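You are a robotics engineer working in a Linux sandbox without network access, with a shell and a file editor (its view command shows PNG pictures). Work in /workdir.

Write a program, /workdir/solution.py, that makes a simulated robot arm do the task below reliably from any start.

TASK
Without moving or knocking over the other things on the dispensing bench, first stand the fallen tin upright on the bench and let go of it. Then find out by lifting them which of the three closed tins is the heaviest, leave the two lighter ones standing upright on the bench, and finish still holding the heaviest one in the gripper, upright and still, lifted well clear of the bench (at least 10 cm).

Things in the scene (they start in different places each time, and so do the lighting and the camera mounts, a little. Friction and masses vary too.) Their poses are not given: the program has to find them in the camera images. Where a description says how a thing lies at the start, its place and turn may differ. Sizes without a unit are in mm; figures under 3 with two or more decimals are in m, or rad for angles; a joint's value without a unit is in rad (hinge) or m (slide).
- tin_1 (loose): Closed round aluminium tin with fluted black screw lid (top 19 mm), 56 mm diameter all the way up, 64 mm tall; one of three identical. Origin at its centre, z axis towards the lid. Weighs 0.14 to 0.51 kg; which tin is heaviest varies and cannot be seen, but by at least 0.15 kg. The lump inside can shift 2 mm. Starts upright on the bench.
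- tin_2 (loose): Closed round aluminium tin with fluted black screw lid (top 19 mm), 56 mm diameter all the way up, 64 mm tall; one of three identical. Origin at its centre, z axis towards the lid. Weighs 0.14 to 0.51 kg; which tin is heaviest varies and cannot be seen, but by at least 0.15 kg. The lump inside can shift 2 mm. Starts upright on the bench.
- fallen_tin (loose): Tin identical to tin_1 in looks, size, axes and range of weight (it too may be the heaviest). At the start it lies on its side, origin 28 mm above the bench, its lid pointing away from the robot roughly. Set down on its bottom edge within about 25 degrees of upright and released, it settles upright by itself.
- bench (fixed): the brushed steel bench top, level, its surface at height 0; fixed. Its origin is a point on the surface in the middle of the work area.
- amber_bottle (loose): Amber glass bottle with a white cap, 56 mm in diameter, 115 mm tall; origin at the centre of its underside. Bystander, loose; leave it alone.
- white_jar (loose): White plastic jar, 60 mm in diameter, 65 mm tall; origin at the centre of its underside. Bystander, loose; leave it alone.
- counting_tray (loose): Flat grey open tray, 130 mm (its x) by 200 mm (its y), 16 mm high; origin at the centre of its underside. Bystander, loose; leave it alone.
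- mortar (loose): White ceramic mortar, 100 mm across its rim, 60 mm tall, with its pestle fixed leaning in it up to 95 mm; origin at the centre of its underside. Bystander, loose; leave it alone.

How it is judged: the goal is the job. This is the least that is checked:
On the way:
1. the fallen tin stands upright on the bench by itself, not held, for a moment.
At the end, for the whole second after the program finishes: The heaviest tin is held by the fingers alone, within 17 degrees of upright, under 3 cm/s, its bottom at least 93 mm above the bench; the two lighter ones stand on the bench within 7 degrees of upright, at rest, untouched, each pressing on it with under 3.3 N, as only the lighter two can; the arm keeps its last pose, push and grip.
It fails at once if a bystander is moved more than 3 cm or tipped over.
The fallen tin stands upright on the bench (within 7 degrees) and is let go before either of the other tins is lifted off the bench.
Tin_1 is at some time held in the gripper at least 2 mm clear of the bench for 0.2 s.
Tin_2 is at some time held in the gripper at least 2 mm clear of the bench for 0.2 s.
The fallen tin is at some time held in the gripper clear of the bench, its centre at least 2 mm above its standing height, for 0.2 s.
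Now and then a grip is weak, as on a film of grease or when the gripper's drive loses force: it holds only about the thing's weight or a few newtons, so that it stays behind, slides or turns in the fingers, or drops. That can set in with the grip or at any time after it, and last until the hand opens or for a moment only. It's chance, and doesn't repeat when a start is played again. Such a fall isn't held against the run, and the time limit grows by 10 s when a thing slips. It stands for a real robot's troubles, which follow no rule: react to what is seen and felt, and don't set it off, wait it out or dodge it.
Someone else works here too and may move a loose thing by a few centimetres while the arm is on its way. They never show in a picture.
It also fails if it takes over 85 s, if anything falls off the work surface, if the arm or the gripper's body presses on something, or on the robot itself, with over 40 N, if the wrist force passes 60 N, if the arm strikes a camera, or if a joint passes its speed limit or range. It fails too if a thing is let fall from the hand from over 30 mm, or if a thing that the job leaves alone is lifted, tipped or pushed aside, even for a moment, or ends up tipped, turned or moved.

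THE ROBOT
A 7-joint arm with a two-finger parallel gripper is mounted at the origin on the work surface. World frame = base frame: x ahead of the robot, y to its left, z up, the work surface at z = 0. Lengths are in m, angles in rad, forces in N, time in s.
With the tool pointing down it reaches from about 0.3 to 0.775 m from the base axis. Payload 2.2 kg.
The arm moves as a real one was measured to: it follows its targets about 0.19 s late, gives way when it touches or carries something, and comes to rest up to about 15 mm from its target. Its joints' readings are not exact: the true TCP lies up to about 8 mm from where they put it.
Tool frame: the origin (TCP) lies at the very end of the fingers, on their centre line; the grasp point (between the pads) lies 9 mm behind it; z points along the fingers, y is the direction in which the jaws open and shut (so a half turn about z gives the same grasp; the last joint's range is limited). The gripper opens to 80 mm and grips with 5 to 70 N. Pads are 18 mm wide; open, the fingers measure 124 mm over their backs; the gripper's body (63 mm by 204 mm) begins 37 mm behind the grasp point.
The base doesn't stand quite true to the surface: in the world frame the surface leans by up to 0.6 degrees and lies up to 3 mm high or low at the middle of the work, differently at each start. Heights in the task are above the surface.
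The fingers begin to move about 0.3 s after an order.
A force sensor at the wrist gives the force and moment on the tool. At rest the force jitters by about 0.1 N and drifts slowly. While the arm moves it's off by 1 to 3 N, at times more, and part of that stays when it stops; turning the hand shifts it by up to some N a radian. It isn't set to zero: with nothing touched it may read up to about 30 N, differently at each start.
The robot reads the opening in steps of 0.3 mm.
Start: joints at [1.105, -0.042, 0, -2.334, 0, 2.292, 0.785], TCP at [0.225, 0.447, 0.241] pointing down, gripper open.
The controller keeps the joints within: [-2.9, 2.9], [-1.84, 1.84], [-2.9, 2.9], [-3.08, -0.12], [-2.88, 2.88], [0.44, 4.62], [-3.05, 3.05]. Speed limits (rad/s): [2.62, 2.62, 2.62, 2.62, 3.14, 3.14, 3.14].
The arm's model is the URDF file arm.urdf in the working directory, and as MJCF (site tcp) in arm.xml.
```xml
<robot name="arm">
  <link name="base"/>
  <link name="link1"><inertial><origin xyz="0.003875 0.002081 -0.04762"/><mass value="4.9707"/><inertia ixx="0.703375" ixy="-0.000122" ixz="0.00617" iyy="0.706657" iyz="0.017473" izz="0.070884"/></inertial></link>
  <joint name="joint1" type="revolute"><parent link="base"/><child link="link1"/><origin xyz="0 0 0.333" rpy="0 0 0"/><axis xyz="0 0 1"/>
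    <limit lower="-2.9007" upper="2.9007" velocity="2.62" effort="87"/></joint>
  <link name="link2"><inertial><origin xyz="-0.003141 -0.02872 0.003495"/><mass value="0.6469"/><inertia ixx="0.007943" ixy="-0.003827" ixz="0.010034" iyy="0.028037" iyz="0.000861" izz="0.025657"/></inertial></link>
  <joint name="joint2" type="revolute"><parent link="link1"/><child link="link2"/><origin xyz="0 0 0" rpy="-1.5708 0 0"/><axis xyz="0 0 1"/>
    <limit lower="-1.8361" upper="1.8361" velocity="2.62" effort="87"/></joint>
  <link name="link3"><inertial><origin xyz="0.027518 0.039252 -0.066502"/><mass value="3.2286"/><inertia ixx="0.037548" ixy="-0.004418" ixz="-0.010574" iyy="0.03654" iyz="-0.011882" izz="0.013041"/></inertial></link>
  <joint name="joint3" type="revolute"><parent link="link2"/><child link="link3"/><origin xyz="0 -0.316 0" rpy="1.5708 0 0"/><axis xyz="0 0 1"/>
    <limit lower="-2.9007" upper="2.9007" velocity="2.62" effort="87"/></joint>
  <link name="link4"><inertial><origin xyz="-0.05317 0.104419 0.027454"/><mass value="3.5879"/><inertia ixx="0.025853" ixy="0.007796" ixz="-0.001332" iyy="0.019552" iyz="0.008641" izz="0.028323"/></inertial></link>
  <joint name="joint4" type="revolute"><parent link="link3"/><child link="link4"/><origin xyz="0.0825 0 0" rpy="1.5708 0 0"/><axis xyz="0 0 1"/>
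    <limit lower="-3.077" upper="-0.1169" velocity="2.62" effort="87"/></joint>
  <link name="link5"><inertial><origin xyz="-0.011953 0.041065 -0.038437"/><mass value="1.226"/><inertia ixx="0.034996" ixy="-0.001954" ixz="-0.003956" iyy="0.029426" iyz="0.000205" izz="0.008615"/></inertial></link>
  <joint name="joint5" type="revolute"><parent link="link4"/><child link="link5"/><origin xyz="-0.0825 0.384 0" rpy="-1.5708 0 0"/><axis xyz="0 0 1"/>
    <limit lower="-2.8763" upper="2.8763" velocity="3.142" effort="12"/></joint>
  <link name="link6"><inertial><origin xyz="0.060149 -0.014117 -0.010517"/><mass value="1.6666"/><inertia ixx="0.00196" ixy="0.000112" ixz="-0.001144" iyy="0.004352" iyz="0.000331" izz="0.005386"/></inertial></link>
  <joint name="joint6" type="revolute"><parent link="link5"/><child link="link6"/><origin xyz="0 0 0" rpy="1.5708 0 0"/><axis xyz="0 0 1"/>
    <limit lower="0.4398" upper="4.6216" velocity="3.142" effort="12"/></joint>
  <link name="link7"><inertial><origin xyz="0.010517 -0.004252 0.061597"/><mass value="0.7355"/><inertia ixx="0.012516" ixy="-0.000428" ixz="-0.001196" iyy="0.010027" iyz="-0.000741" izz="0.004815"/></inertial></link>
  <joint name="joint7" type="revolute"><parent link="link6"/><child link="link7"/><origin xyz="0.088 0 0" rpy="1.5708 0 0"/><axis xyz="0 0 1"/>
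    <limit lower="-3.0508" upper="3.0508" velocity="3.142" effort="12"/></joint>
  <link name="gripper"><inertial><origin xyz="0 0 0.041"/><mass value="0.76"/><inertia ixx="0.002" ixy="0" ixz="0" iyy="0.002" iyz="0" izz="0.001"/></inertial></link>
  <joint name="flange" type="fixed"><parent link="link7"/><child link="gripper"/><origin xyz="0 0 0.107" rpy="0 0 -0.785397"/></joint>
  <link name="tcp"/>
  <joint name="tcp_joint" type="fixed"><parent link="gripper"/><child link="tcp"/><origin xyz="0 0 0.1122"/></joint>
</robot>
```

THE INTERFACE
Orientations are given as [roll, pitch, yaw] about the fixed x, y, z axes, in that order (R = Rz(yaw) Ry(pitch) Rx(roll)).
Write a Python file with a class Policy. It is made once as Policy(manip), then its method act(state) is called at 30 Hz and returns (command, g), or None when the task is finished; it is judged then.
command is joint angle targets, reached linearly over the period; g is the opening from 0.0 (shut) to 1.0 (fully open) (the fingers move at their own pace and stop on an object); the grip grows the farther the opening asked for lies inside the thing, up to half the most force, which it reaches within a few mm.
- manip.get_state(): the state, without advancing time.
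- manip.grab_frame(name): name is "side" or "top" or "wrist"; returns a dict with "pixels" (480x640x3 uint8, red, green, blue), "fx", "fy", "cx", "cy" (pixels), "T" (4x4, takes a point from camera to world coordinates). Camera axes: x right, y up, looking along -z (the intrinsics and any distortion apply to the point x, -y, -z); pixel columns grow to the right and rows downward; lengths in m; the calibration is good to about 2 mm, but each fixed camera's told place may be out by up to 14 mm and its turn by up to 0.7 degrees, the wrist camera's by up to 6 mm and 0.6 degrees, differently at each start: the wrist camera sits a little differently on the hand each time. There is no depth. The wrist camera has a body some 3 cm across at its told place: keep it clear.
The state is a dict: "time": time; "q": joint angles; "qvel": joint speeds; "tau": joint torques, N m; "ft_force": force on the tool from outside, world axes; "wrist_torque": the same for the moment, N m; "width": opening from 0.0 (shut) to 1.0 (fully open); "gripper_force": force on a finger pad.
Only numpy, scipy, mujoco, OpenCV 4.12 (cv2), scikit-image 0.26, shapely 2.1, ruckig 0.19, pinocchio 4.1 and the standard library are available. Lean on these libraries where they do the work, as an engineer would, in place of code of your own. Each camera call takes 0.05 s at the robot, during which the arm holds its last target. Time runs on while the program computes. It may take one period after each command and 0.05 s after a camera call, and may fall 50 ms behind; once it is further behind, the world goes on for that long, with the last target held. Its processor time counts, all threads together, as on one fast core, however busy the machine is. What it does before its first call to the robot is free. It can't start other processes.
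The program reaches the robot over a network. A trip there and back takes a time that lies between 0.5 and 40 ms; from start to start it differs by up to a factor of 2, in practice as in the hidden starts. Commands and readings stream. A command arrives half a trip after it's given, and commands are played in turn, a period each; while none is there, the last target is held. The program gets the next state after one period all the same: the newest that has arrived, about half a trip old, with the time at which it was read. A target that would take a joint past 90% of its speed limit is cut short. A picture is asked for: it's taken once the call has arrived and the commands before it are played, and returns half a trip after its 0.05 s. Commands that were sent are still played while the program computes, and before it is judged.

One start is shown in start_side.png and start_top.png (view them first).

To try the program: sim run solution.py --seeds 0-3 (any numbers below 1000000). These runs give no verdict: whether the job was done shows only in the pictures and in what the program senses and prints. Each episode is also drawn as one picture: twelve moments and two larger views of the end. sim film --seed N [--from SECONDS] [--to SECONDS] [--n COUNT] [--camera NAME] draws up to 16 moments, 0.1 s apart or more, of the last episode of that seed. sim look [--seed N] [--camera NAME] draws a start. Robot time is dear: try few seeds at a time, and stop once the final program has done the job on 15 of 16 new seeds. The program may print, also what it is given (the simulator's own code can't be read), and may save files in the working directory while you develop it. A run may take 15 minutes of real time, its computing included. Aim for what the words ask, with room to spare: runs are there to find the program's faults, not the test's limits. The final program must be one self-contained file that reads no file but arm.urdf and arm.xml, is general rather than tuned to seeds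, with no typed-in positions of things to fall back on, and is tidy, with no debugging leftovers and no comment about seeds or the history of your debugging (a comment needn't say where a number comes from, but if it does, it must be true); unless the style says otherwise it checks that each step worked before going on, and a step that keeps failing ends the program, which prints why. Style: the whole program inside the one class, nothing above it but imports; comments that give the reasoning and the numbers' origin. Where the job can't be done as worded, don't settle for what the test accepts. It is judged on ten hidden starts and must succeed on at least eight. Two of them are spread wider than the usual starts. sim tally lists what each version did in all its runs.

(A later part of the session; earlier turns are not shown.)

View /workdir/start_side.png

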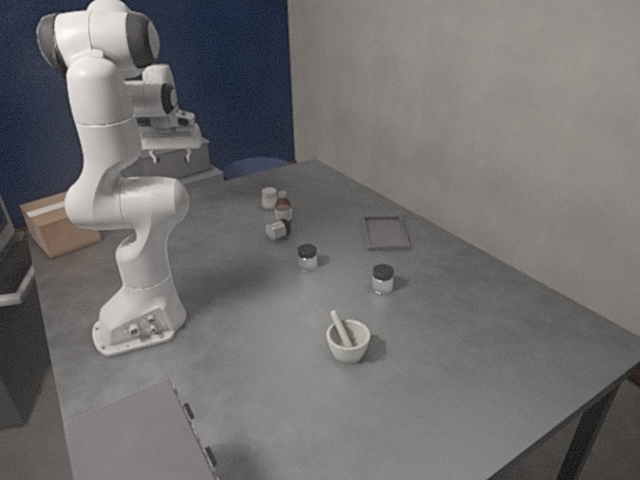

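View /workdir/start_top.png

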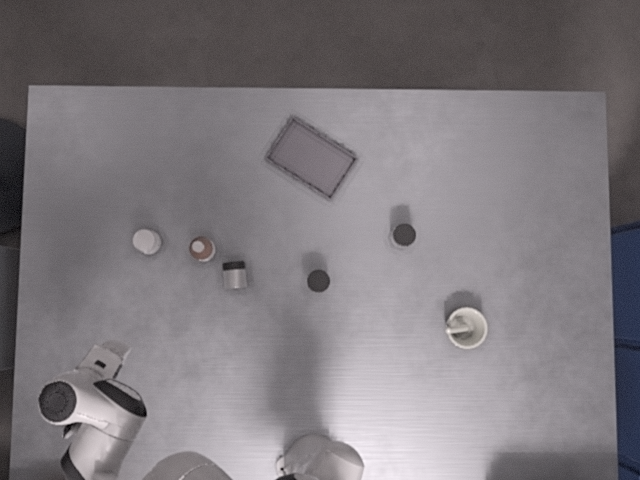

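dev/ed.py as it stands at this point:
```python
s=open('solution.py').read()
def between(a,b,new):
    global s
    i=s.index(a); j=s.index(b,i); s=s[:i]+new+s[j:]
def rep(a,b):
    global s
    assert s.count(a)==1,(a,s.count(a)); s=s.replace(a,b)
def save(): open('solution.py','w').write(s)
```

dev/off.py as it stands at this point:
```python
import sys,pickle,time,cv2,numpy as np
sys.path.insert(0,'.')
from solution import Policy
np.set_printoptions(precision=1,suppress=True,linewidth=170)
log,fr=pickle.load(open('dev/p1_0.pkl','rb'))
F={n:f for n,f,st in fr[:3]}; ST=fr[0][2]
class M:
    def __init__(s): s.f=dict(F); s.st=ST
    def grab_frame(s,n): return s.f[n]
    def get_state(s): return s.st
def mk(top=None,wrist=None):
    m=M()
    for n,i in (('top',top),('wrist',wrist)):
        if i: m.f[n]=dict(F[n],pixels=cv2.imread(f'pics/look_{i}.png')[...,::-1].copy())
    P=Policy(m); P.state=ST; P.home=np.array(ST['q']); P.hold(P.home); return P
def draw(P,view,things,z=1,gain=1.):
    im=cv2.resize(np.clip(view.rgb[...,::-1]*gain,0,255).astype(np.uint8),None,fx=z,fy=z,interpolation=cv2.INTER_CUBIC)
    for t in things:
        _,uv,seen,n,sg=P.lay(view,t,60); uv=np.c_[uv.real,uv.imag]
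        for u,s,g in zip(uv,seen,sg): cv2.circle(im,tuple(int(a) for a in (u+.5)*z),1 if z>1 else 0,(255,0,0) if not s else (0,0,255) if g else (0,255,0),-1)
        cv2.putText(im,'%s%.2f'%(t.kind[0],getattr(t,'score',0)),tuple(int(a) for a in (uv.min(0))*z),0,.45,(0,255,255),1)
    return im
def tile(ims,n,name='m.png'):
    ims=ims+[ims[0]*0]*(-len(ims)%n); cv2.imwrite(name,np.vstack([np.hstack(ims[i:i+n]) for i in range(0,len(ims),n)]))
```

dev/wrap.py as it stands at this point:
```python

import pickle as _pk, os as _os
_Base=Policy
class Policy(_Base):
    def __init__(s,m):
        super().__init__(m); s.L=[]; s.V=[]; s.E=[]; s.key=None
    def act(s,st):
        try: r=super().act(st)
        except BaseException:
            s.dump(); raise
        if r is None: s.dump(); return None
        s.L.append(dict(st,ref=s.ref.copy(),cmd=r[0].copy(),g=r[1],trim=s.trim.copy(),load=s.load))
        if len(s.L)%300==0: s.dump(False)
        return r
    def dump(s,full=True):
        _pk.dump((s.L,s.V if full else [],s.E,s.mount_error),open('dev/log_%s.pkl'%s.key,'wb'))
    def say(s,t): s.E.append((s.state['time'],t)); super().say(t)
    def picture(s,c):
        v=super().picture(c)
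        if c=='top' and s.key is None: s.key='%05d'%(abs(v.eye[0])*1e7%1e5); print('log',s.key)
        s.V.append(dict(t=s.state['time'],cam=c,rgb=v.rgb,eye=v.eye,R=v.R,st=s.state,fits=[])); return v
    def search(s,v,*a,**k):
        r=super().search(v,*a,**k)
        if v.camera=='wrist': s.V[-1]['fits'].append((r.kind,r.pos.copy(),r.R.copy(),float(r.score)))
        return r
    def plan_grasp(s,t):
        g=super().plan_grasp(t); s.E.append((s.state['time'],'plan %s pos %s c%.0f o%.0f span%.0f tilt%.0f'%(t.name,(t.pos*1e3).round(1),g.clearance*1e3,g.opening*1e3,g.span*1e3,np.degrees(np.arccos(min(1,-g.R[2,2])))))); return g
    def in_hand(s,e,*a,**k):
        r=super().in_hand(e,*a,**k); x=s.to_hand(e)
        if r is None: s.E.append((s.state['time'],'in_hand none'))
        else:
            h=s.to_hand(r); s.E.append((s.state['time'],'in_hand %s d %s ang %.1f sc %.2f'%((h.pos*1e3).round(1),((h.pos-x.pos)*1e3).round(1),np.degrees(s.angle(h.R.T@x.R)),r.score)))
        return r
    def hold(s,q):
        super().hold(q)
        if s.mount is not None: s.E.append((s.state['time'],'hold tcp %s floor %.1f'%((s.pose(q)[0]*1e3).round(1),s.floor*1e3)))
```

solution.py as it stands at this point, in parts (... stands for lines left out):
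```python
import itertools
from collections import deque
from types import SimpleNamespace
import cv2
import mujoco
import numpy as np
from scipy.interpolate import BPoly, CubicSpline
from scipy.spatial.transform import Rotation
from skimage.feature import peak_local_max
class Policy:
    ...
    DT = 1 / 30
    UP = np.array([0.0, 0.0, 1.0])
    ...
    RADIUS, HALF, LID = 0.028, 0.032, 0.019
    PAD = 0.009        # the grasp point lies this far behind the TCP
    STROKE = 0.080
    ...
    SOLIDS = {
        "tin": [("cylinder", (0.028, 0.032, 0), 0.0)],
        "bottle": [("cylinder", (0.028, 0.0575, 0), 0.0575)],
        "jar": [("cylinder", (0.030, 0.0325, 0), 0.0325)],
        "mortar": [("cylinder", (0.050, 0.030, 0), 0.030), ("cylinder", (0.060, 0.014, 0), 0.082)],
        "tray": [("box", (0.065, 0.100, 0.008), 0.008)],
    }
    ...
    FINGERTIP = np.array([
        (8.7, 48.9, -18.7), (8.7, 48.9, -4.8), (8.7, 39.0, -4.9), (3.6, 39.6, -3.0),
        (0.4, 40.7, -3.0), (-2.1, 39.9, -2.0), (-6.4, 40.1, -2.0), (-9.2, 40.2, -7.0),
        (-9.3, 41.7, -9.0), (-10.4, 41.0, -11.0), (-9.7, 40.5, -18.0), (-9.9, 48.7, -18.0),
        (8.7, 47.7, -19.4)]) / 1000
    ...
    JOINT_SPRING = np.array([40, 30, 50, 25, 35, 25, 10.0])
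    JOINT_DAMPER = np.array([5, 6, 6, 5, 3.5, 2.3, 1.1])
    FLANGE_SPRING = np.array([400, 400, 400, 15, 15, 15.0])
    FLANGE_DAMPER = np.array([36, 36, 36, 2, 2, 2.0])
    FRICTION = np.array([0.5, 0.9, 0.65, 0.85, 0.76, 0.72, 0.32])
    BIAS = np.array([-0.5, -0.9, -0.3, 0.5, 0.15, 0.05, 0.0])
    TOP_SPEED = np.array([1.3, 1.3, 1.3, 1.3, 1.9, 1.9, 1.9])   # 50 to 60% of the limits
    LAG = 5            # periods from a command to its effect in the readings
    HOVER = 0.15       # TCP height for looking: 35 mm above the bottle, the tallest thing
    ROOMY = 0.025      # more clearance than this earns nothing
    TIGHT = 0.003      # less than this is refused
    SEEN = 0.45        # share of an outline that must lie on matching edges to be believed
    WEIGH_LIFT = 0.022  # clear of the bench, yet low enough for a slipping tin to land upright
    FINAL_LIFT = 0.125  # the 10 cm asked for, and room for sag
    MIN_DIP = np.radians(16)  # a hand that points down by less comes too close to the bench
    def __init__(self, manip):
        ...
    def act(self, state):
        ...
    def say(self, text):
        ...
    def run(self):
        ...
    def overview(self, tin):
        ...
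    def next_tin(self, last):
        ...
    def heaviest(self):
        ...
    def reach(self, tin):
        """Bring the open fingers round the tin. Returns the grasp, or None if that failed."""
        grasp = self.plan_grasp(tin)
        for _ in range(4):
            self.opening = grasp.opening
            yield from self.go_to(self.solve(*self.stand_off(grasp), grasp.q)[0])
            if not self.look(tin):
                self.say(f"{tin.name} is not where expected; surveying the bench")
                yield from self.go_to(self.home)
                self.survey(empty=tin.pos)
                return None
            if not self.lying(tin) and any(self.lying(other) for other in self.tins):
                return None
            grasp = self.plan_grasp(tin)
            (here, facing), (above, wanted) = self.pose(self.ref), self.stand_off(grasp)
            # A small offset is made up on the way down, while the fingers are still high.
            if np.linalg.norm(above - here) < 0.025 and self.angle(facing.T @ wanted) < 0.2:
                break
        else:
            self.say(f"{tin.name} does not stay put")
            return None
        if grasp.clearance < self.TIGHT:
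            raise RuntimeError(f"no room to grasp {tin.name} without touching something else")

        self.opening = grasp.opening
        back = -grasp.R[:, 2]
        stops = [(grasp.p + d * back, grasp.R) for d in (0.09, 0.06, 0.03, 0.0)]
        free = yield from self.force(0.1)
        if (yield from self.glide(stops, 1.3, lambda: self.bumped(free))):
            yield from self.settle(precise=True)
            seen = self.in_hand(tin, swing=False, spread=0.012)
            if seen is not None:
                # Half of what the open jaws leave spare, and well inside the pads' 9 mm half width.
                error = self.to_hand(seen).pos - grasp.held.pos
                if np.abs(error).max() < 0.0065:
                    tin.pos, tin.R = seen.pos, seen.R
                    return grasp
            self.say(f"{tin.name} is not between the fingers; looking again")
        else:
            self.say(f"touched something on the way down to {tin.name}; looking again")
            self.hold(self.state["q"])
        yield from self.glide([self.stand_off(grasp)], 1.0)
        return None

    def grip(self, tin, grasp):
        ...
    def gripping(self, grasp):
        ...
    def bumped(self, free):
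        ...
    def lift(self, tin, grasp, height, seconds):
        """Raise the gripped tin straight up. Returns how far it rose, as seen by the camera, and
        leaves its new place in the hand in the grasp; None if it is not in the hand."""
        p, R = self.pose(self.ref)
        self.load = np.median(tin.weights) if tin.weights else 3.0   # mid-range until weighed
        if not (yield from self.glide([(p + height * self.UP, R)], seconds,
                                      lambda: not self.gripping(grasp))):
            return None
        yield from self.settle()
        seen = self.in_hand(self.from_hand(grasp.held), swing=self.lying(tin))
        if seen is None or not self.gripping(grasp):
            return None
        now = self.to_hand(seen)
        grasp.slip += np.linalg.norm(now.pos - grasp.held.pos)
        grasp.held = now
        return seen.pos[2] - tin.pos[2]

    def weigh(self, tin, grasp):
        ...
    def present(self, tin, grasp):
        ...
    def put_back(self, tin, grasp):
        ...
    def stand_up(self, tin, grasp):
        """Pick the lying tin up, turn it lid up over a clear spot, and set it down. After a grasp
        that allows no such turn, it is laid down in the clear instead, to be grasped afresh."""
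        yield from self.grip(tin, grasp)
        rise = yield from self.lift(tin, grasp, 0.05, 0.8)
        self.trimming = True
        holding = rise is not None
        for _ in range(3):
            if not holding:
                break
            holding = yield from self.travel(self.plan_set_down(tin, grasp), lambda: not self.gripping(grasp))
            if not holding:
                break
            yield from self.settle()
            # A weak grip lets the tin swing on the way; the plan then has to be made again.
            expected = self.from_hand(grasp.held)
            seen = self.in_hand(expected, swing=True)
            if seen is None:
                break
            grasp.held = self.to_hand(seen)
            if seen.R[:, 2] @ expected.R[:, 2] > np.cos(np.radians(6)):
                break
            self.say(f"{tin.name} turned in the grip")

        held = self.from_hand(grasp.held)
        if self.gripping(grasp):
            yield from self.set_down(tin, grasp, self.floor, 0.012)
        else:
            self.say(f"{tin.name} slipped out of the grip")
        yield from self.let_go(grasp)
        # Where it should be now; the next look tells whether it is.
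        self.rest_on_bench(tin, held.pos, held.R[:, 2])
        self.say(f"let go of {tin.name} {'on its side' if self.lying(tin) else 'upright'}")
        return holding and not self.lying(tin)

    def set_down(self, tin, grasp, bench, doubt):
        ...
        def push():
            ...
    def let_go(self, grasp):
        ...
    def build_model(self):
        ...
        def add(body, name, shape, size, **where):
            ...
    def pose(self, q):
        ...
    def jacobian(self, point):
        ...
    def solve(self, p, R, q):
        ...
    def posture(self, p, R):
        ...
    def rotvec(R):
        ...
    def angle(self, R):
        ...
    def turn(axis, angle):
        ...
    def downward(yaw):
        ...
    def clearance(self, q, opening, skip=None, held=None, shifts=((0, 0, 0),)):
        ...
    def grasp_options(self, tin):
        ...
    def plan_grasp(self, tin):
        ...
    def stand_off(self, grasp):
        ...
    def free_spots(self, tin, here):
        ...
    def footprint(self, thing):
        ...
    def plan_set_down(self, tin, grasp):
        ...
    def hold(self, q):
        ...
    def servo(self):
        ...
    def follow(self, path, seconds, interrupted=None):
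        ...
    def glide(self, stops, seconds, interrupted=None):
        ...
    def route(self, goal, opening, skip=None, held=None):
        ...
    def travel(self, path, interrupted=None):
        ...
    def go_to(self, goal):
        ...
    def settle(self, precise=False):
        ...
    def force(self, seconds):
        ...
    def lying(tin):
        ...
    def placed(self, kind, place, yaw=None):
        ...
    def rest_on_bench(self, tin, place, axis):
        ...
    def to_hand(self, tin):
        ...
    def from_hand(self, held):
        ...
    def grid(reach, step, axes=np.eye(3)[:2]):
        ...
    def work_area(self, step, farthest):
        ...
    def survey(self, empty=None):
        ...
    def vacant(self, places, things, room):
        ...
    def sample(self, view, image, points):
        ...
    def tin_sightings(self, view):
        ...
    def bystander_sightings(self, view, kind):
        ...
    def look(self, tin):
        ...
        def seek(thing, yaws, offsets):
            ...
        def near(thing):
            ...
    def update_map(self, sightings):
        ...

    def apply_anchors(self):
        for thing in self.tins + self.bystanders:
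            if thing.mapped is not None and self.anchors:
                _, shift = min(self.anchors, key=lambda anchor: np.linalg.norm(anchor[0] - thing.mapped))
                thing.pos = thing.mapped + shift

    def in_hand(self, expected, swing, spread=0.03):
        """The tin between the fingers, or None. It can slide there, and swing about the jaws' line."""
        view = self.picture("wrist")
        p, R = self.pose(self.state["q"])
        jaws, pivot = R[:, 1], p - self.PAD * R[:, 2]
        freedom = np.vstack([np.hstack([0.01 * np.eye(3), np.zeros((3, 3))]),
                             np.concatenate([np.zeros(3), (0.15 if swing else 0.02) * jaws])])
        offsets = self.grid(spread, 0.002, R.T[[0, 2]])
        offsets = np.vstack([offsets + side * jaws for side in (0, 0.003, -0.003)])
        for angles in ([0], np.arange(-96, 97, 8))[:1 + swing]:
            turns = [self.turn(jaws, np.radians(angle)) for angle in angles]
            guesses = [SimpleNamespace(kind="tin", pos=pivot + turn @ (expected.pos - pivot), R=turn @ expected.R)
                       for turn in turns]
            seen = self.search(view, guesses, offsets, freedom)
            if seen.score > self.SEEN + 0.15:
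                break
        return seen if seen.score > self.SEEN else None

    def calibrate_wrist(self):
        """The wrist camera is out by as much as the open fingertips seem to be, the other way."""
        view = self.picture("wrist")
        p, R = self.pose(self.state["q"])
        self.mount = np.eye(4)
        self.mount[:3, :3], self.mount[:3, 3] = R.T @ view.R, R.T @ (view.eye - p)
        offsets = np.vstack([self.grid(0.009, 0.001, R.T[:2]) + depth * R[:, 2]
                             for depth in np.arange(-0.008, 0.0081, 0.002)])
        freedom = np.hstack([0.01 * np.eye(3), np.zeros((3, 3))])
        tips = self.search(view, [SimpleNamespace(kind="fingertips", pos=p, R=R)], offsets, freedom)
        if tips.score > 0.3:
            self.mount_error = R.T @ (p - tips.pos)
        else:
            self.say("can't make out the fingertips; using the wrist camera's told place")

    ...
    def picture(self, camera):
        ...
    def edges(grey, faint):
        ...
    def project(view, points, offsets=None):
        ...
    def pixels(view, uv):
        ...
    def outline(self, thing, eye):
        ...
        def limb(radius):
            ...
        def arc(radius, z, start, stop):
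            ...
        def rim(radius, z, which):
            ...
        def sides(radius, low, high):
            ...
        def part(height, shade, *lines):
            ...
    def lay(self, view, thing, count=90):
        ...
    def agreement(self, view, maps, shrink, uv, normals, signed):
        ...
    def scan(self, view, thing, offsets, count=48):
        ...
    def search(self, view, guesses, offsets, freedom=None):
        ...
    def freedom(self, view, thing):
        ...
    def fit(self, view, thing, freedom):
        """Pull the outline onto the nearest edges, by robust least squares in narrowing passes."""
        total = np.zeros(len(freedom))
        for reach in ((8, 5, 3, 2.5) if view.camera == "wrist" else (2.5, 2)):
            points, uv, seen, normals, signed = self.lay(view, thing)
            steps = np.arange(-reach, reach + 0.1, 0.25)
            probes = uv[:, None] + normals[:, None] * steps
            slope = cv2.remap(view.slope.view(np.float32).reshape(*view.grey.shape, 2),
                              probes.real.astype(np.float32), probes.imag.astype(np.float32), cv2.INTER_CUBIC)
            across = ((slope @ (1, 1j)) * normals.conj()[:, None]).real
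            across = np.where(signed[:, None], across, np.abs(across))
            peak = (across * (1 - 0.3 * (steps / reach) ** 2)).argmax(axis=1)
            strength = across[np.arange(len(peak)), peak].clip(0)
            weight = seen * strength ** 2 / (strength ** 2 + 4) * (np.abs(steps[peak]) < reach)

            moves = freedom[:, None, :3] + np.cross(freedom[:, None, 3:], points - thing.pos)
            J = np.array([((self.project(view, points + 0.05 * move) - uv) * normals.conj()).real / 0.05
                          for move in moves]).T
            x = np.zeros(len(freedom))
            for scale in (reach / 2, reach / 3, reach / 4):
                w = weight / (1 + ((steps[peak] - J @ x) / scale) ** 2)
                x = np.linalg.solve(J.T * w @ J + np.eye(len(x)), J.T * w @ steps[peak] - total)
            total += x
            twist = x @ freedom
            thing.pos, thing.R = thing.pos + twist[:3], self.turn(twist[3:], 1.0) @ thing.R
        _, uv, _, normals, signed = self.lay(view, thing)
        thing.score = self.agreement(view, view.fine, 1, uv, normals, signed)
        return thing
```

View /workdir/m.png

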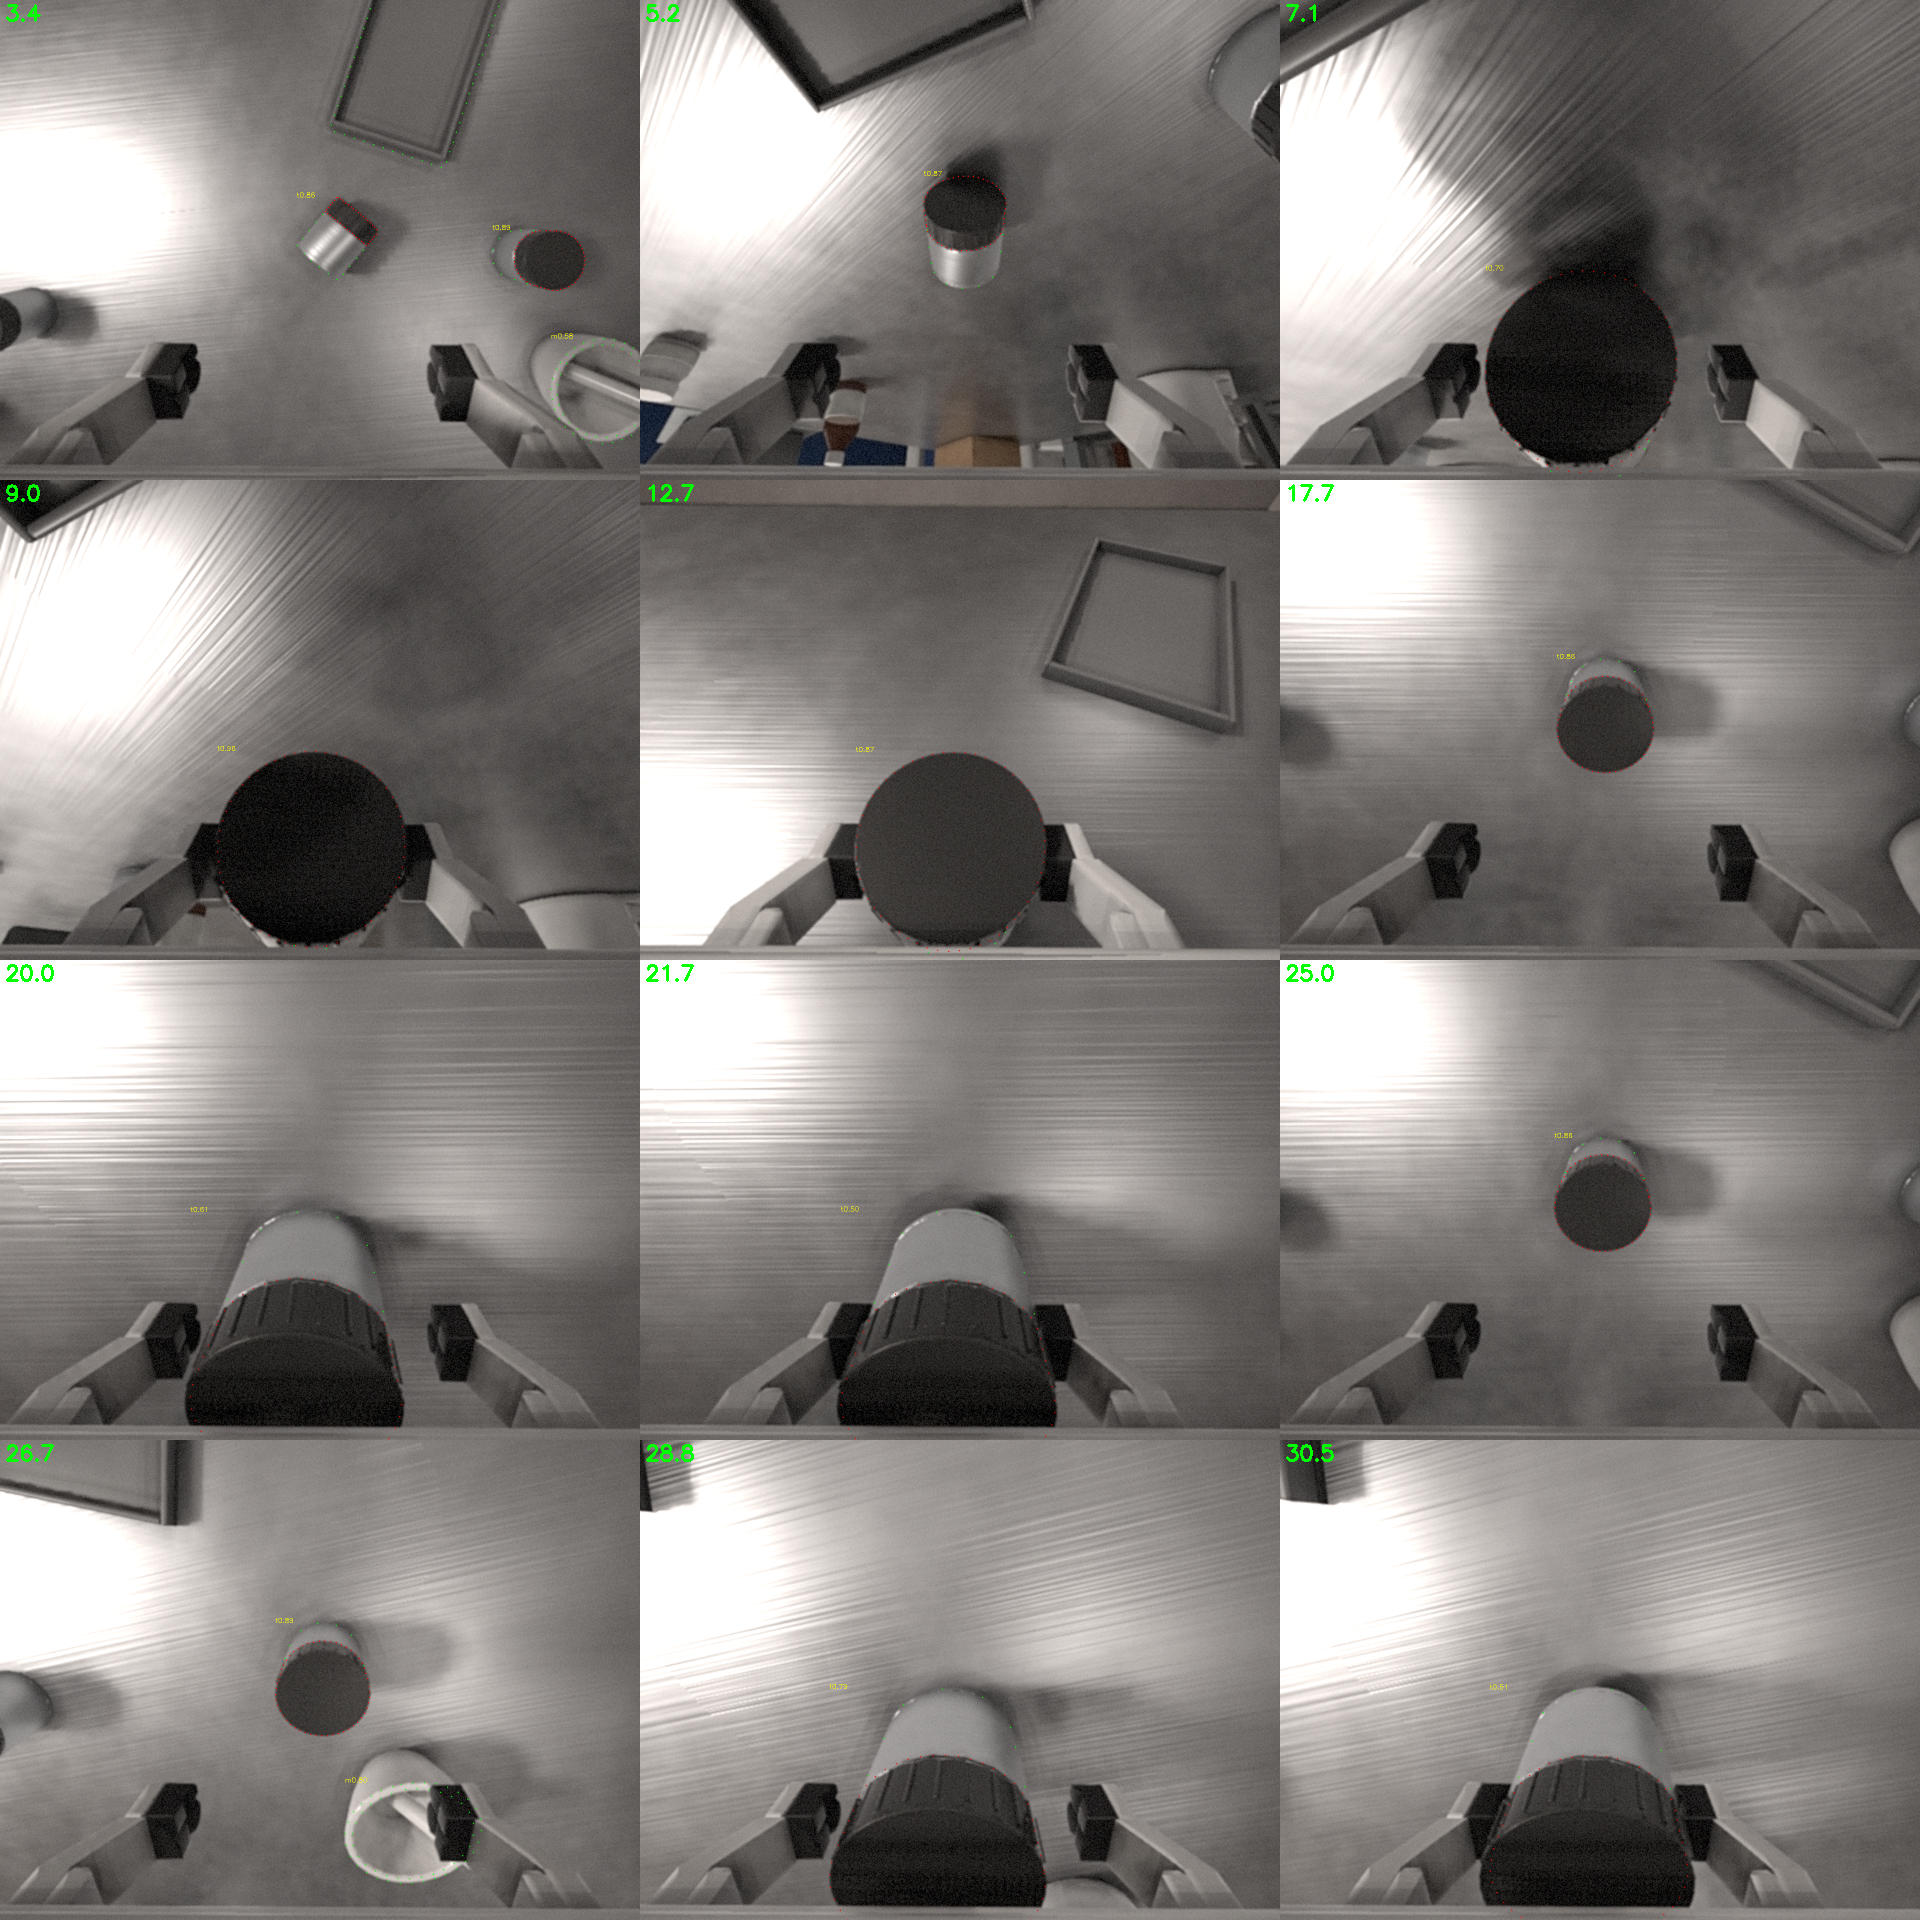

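```bash
cd /workdir; cat > dev/ed5.py <<'E'
from ed import *
rep('LAG = 5 ','LAG = 4 ')
between('    def in_hand(self','    def calibrate_wrist','''    def between_fingers(self, tin):
        """The tin as seen from the grasp pose, before the jaws shut, or None."""
        # From this close a shift towards the camera hardly shows, so the height is taken as known.
        freedom = np.diag([0.01, 0.01, 0.0005, 0, 0, 0.02 * self.lying(tin)])
        seen = self.search(self.picture("wrist"), [tin], self.grid(0.012, 0.0015), freedom)
        return seen if seen.score > self.SEEN else None

    def in_hand(self, held, swing):
        """Where the gripped tin now sits in the hand, or None. It can have slid downwards, and
        if it was not hanging straight, swung about the line between the pads."""
        view = self.picture("wrist")
        p, R = self.pose(self.state["q"])
        jaws, pivot, expected = R[:, 1], p - self.PAD * R[:, 2], self.from_hand(held)
        freedom = np.diag([0.0005, 0.0005, 0.01, 0, 0, 0])
        slides = np.outer(np.arange(-0.03, 0.004, 0.001), self.UP)
        seen = self.search(view, [expected], slides, freedom)
        if swing:
            turns = [self.turn(jaws, angle) for angle in np.radians(np.arange(-96, 97, 4))]
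            guesses = [SimpleNamespace(kind="tin", pos=pivot + turn @ (expected.pos - pivot), R=turn @ expected.R)
                       for turn in turns]
            freedom = np.vstack([np.diag([0.002, 0.002, 0.003, 0, 0, 0]),
                                 0.1 * np.concatenate([np.cross(jaws, expected.pos - pivot), jaws])])
            swung = self.search(view, guesses, self.grid(0.012, 0.002, R.T[[0, 2]]), freedom)
            # Seen lid on, a small swing looks much like none: it has to explain the picture better.
            if swung.score > seen.score + 0.08:
                seen = swung
        return self.to_hand(seen) if seen.score > self.SEEN else None

''')
rep('seen = self.in_hand(tin, swing=False, spread=0.012)','seen = self.between_fingers(tin)')
rep('''        seen = self.in_hand(self.from_hand(grasp.held), swing=self.lying(tin))
        if seen is None or not self.gripping(grasp):
            return None
        now = self.to_hand(seen)
        grasp.slip += np.linalg.norm(now.pos - grasp.held.pos)
        grasp.held = now
        return seen.pos[2] - tin.pos[2]''','''        held = self.in_hand(grasp.held, swing=self.lying(tin))
        if held is None or not self.gripping(grasp):
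            return None
        grasp.slip += np.linalg.norm(held.pos - grasp.held.pos)
        grasp.held = held
        return self.from_hand(held).pos[2] - tin.pos[2]''')
rep('''            expected = self.from_hand(grasp.held)
            seen = self.in_hand(expected, swing=True)
            if seen is None:
                break
            grasp.held = self.to_hand(seen)
            if seen.R[:, 2] @ expected.R[:, 2] > np.cos(np.radians(6)):
                break''','''            planned = grasp.held
            grasp.held = self.in_hand(planned, swing=True) or planned
            if self.angle(planned.R.T @ grasp.held.R) < np.radians(6):
                break''')
rep('''        thing.score = self.agreement(view, view.fine, 1, uv, normals, signed)
''','''        # The coarse edges forgive the lid's flutes, the fine ones tell an exact fit from a near one.
        thing.score = (self.agreement(view, view.fine, 1, uv, normals, signed)
                       + self.agreement(view, view.coarse, view.shrink, uv, normals, signed)) / 2
''')
save()
E
PYTHONPATH=dev python dev/ed5.py
python - <<'E'
s=open('/workdir/dev/wrap.py').read()
i=s.index('    def in_hand');j=s.index('    def hold')
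s=s[:i]+'''    def rep(s,tag,h,x):
        sc=[round(f[3],2) for f in s.V[-1]['fits']]; s.V[-1]['tag']=(tag,x.pos.copy(),x.R.copy())
        if h is None: s.E.append((s.state['time'],'%s none %s'%(tag,sc)))
        else: s.E.append((s.state['time'],'%s %s d %s ang %.1f sc %s'%(tag,(h.pos*1e3).round(1),((h.pos-x.pos)*1e3).round(1),np.degrees(s.angle(h.R.T@x.R)),sc)))
    def in_hand(s,e,*a,**k):
        r=super().in_hand(e,*a,**k); s.rep('in_hand',r,e); return r
    def between_fingers(s,t):
        r=super().between_fingers(t); s.rep('between',r and s.to_hand(r),s.to_hand(t)); return r
'''+s[j:]
open('/workdir/dev/wrap.py','w').write("\nnp.set_printoptions(suppress=True)"+s)
E
cat > dev/rp.py <<'E'
from off import *
from types import SimpleNamespace as NS
ims=[]
for key in ('79297','63334'):
    L,V,E,me=pickle.load(open(f'dev/log_{key}.pkl','rb'))
    P=mk();P.calibrate_wrist(); P.mount_error=me; m=P.manip; o=P.search; res=[]
    def s(*a,**k): r=o(*a,**k);res.append(r);return r
    P.search=s
    for v in V[2:]:
        p,R=P.pose(v['st']['q']); T=np.eye(4);T[:3,:3]=v['R'];T[:3,3]=v['eye']-R@me
        m.f['wrist']=dict(F['wrist'],pixels=v['rgb'],T=T); m.st=P.state=v['st']; res.clear()
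        if v['st']['width']<.8:
            h=P.in_hand(held,swing=P.lying(tin)); print('  %.1f held'%v['t'],h and (h.pos-held.pos)*1e3,h and np.degrees(P.angle(h.R.T@held.R)).round(1),[round(r.score,2) for r in res])
        elif p[2]<.1:
            r=P.between_fingers(tin); print('%.1f pre'%v['t'],(r.pos-tin.pos)*1e3,round(r.score,2)); held=P.to_hand(r); held.pos[1]=0
        else:
            k,pp,RR,sc=v['fits'][0]; tin=NS(kind='tin',pos=pp,R=RR); continue
        w=P.picture('wrist'); w.rgb=w.rgb.copy(); w.rgb[w.free==0,2]=70; ims.append(draw(P,w,res[:1],2,1.5)[400:,250:1000])
tile([ims[i] for i in (0,1,2,3,4,5,6,24,25)],3)
E
python dev/rp.py
```

View /workdir/m.png

```text
7.1 pre [0.9 2.4 1.3] 0.75
  9.0 held [-0.6  0.1  0.8] 0.0 [np.float64(0.93), np.float64(0.94)]
  12.7 held [-0.1  0.3  3.5] 6.6 [np.float64(0.82), np.float64(0.94)]
20.0 pre [-0.7  2.2  0.6] 0.68
  21.7 held [ 0.   0.  -0.7] 0.0 [np.float64(0.48)]
28.8 pre [0.3 2.8 0.2] 0.81
  30.5 held [ 0.1 -0.1 -0.2] 0.0 [np.float64(0.45)]
36.5 pre [-0.2  2.3  0.6] 0.68
  38.2 held [ 0.3  0.2 -1.1] 0.0 [np.float64(0.47)]
43.5 pre [-0.1  2.3  0.5] 0.67
  45.2 held [ 0.3  0.3 -1.5] 0.0 [np.float64(0.47)]
50.5 pre [-0.1  2.3  0.5] 0.66
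  52.2 held [ 0.3  0.3 -1.3] 0.0 [np.float64(0.46)]
57.6 pre [0.  2.4 0.5] 0.64
  59.3 held [ 0.3  0.3 -1.5] 0.0 [np.float64(0.46)]
64.3 pre [0.  2.5 0.5] 0.61
  66.0 held [ 0.3  0.3 -1.6] 0.0 [np.float64(0.47)]
72.2 pre [0.2 2.6 0.6] 0.64
  73.8 held [ 0.3  0.2 -1.5] 0.0 [np.float64(0.47)]
79.2 pre [0.2 2.5 0.6] 0.63
  80.9 held [ 0.3  0.1 -1.3] 0.0 [np.float64(0.47)]
6.3 pre [-0.5  1.1  1.3] 0.69
  8.2 held [-0.5  0.3  0.5] 0.0 [np.float64(0.82), np.float64(0.85)]
  11.9 held [-0.3  0.3 -0.1] 0.0 [np.float64(0.78), np.float64(0.79)]
17.9 pre [-1.5  1.9  0.6] 0.84
  19.5 held [-0.3 -0.1  0.2] 0.0 [np.float64(0.5)]
24.6 pre [-1.6  1.9  0.5] 0.85
  26.3 held [-0.2 -0.1  0.2] 0.0 [np.float64(0.5)]
33.3 pre [-0.6  1.8  0.3] 0.65
  34.9 held [ 0.1 -0.2 -1. ] 0.0 [np.float64(0.49)]
40.2 pre [-0.5  1.9  0.4] 0.65
  41.8 held [-0.1 -0.2  4.1] 0.0 [np.float64(0.62)]
47.2 pre [-0.6  1.7  0.3] 0.71
  48.9 held [-0.  -0.1 -0.2] 0.0 [np.float64(0.51)]
56.2 pre [0.  2.5 0.3] 0.82
  57.9 held [-0.1 -0.2 -1.2] 0.0 [np.float64(0.46)]
65.4 pre [-1.8  2.1  0.5] 0.8
  67.0 held None None [np.float64(0.42)]
72.1 pre [-1.9  2.1  0.5] 0.8
  73.8 held None None [np.float64(0.44)]
78.9 pre [-1.8  2.1  0.3] 0.82
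  80.6 held None None [np.float64(0.43)]
85.7 pre [-1.9  2.1  0.5] 0.82
  87.4 held None None [np.float64(0.45)]
92.4 pre [-1.8  2.1  0.3] 0.82
  94.1 held None None [np.float64(0.44)]
```

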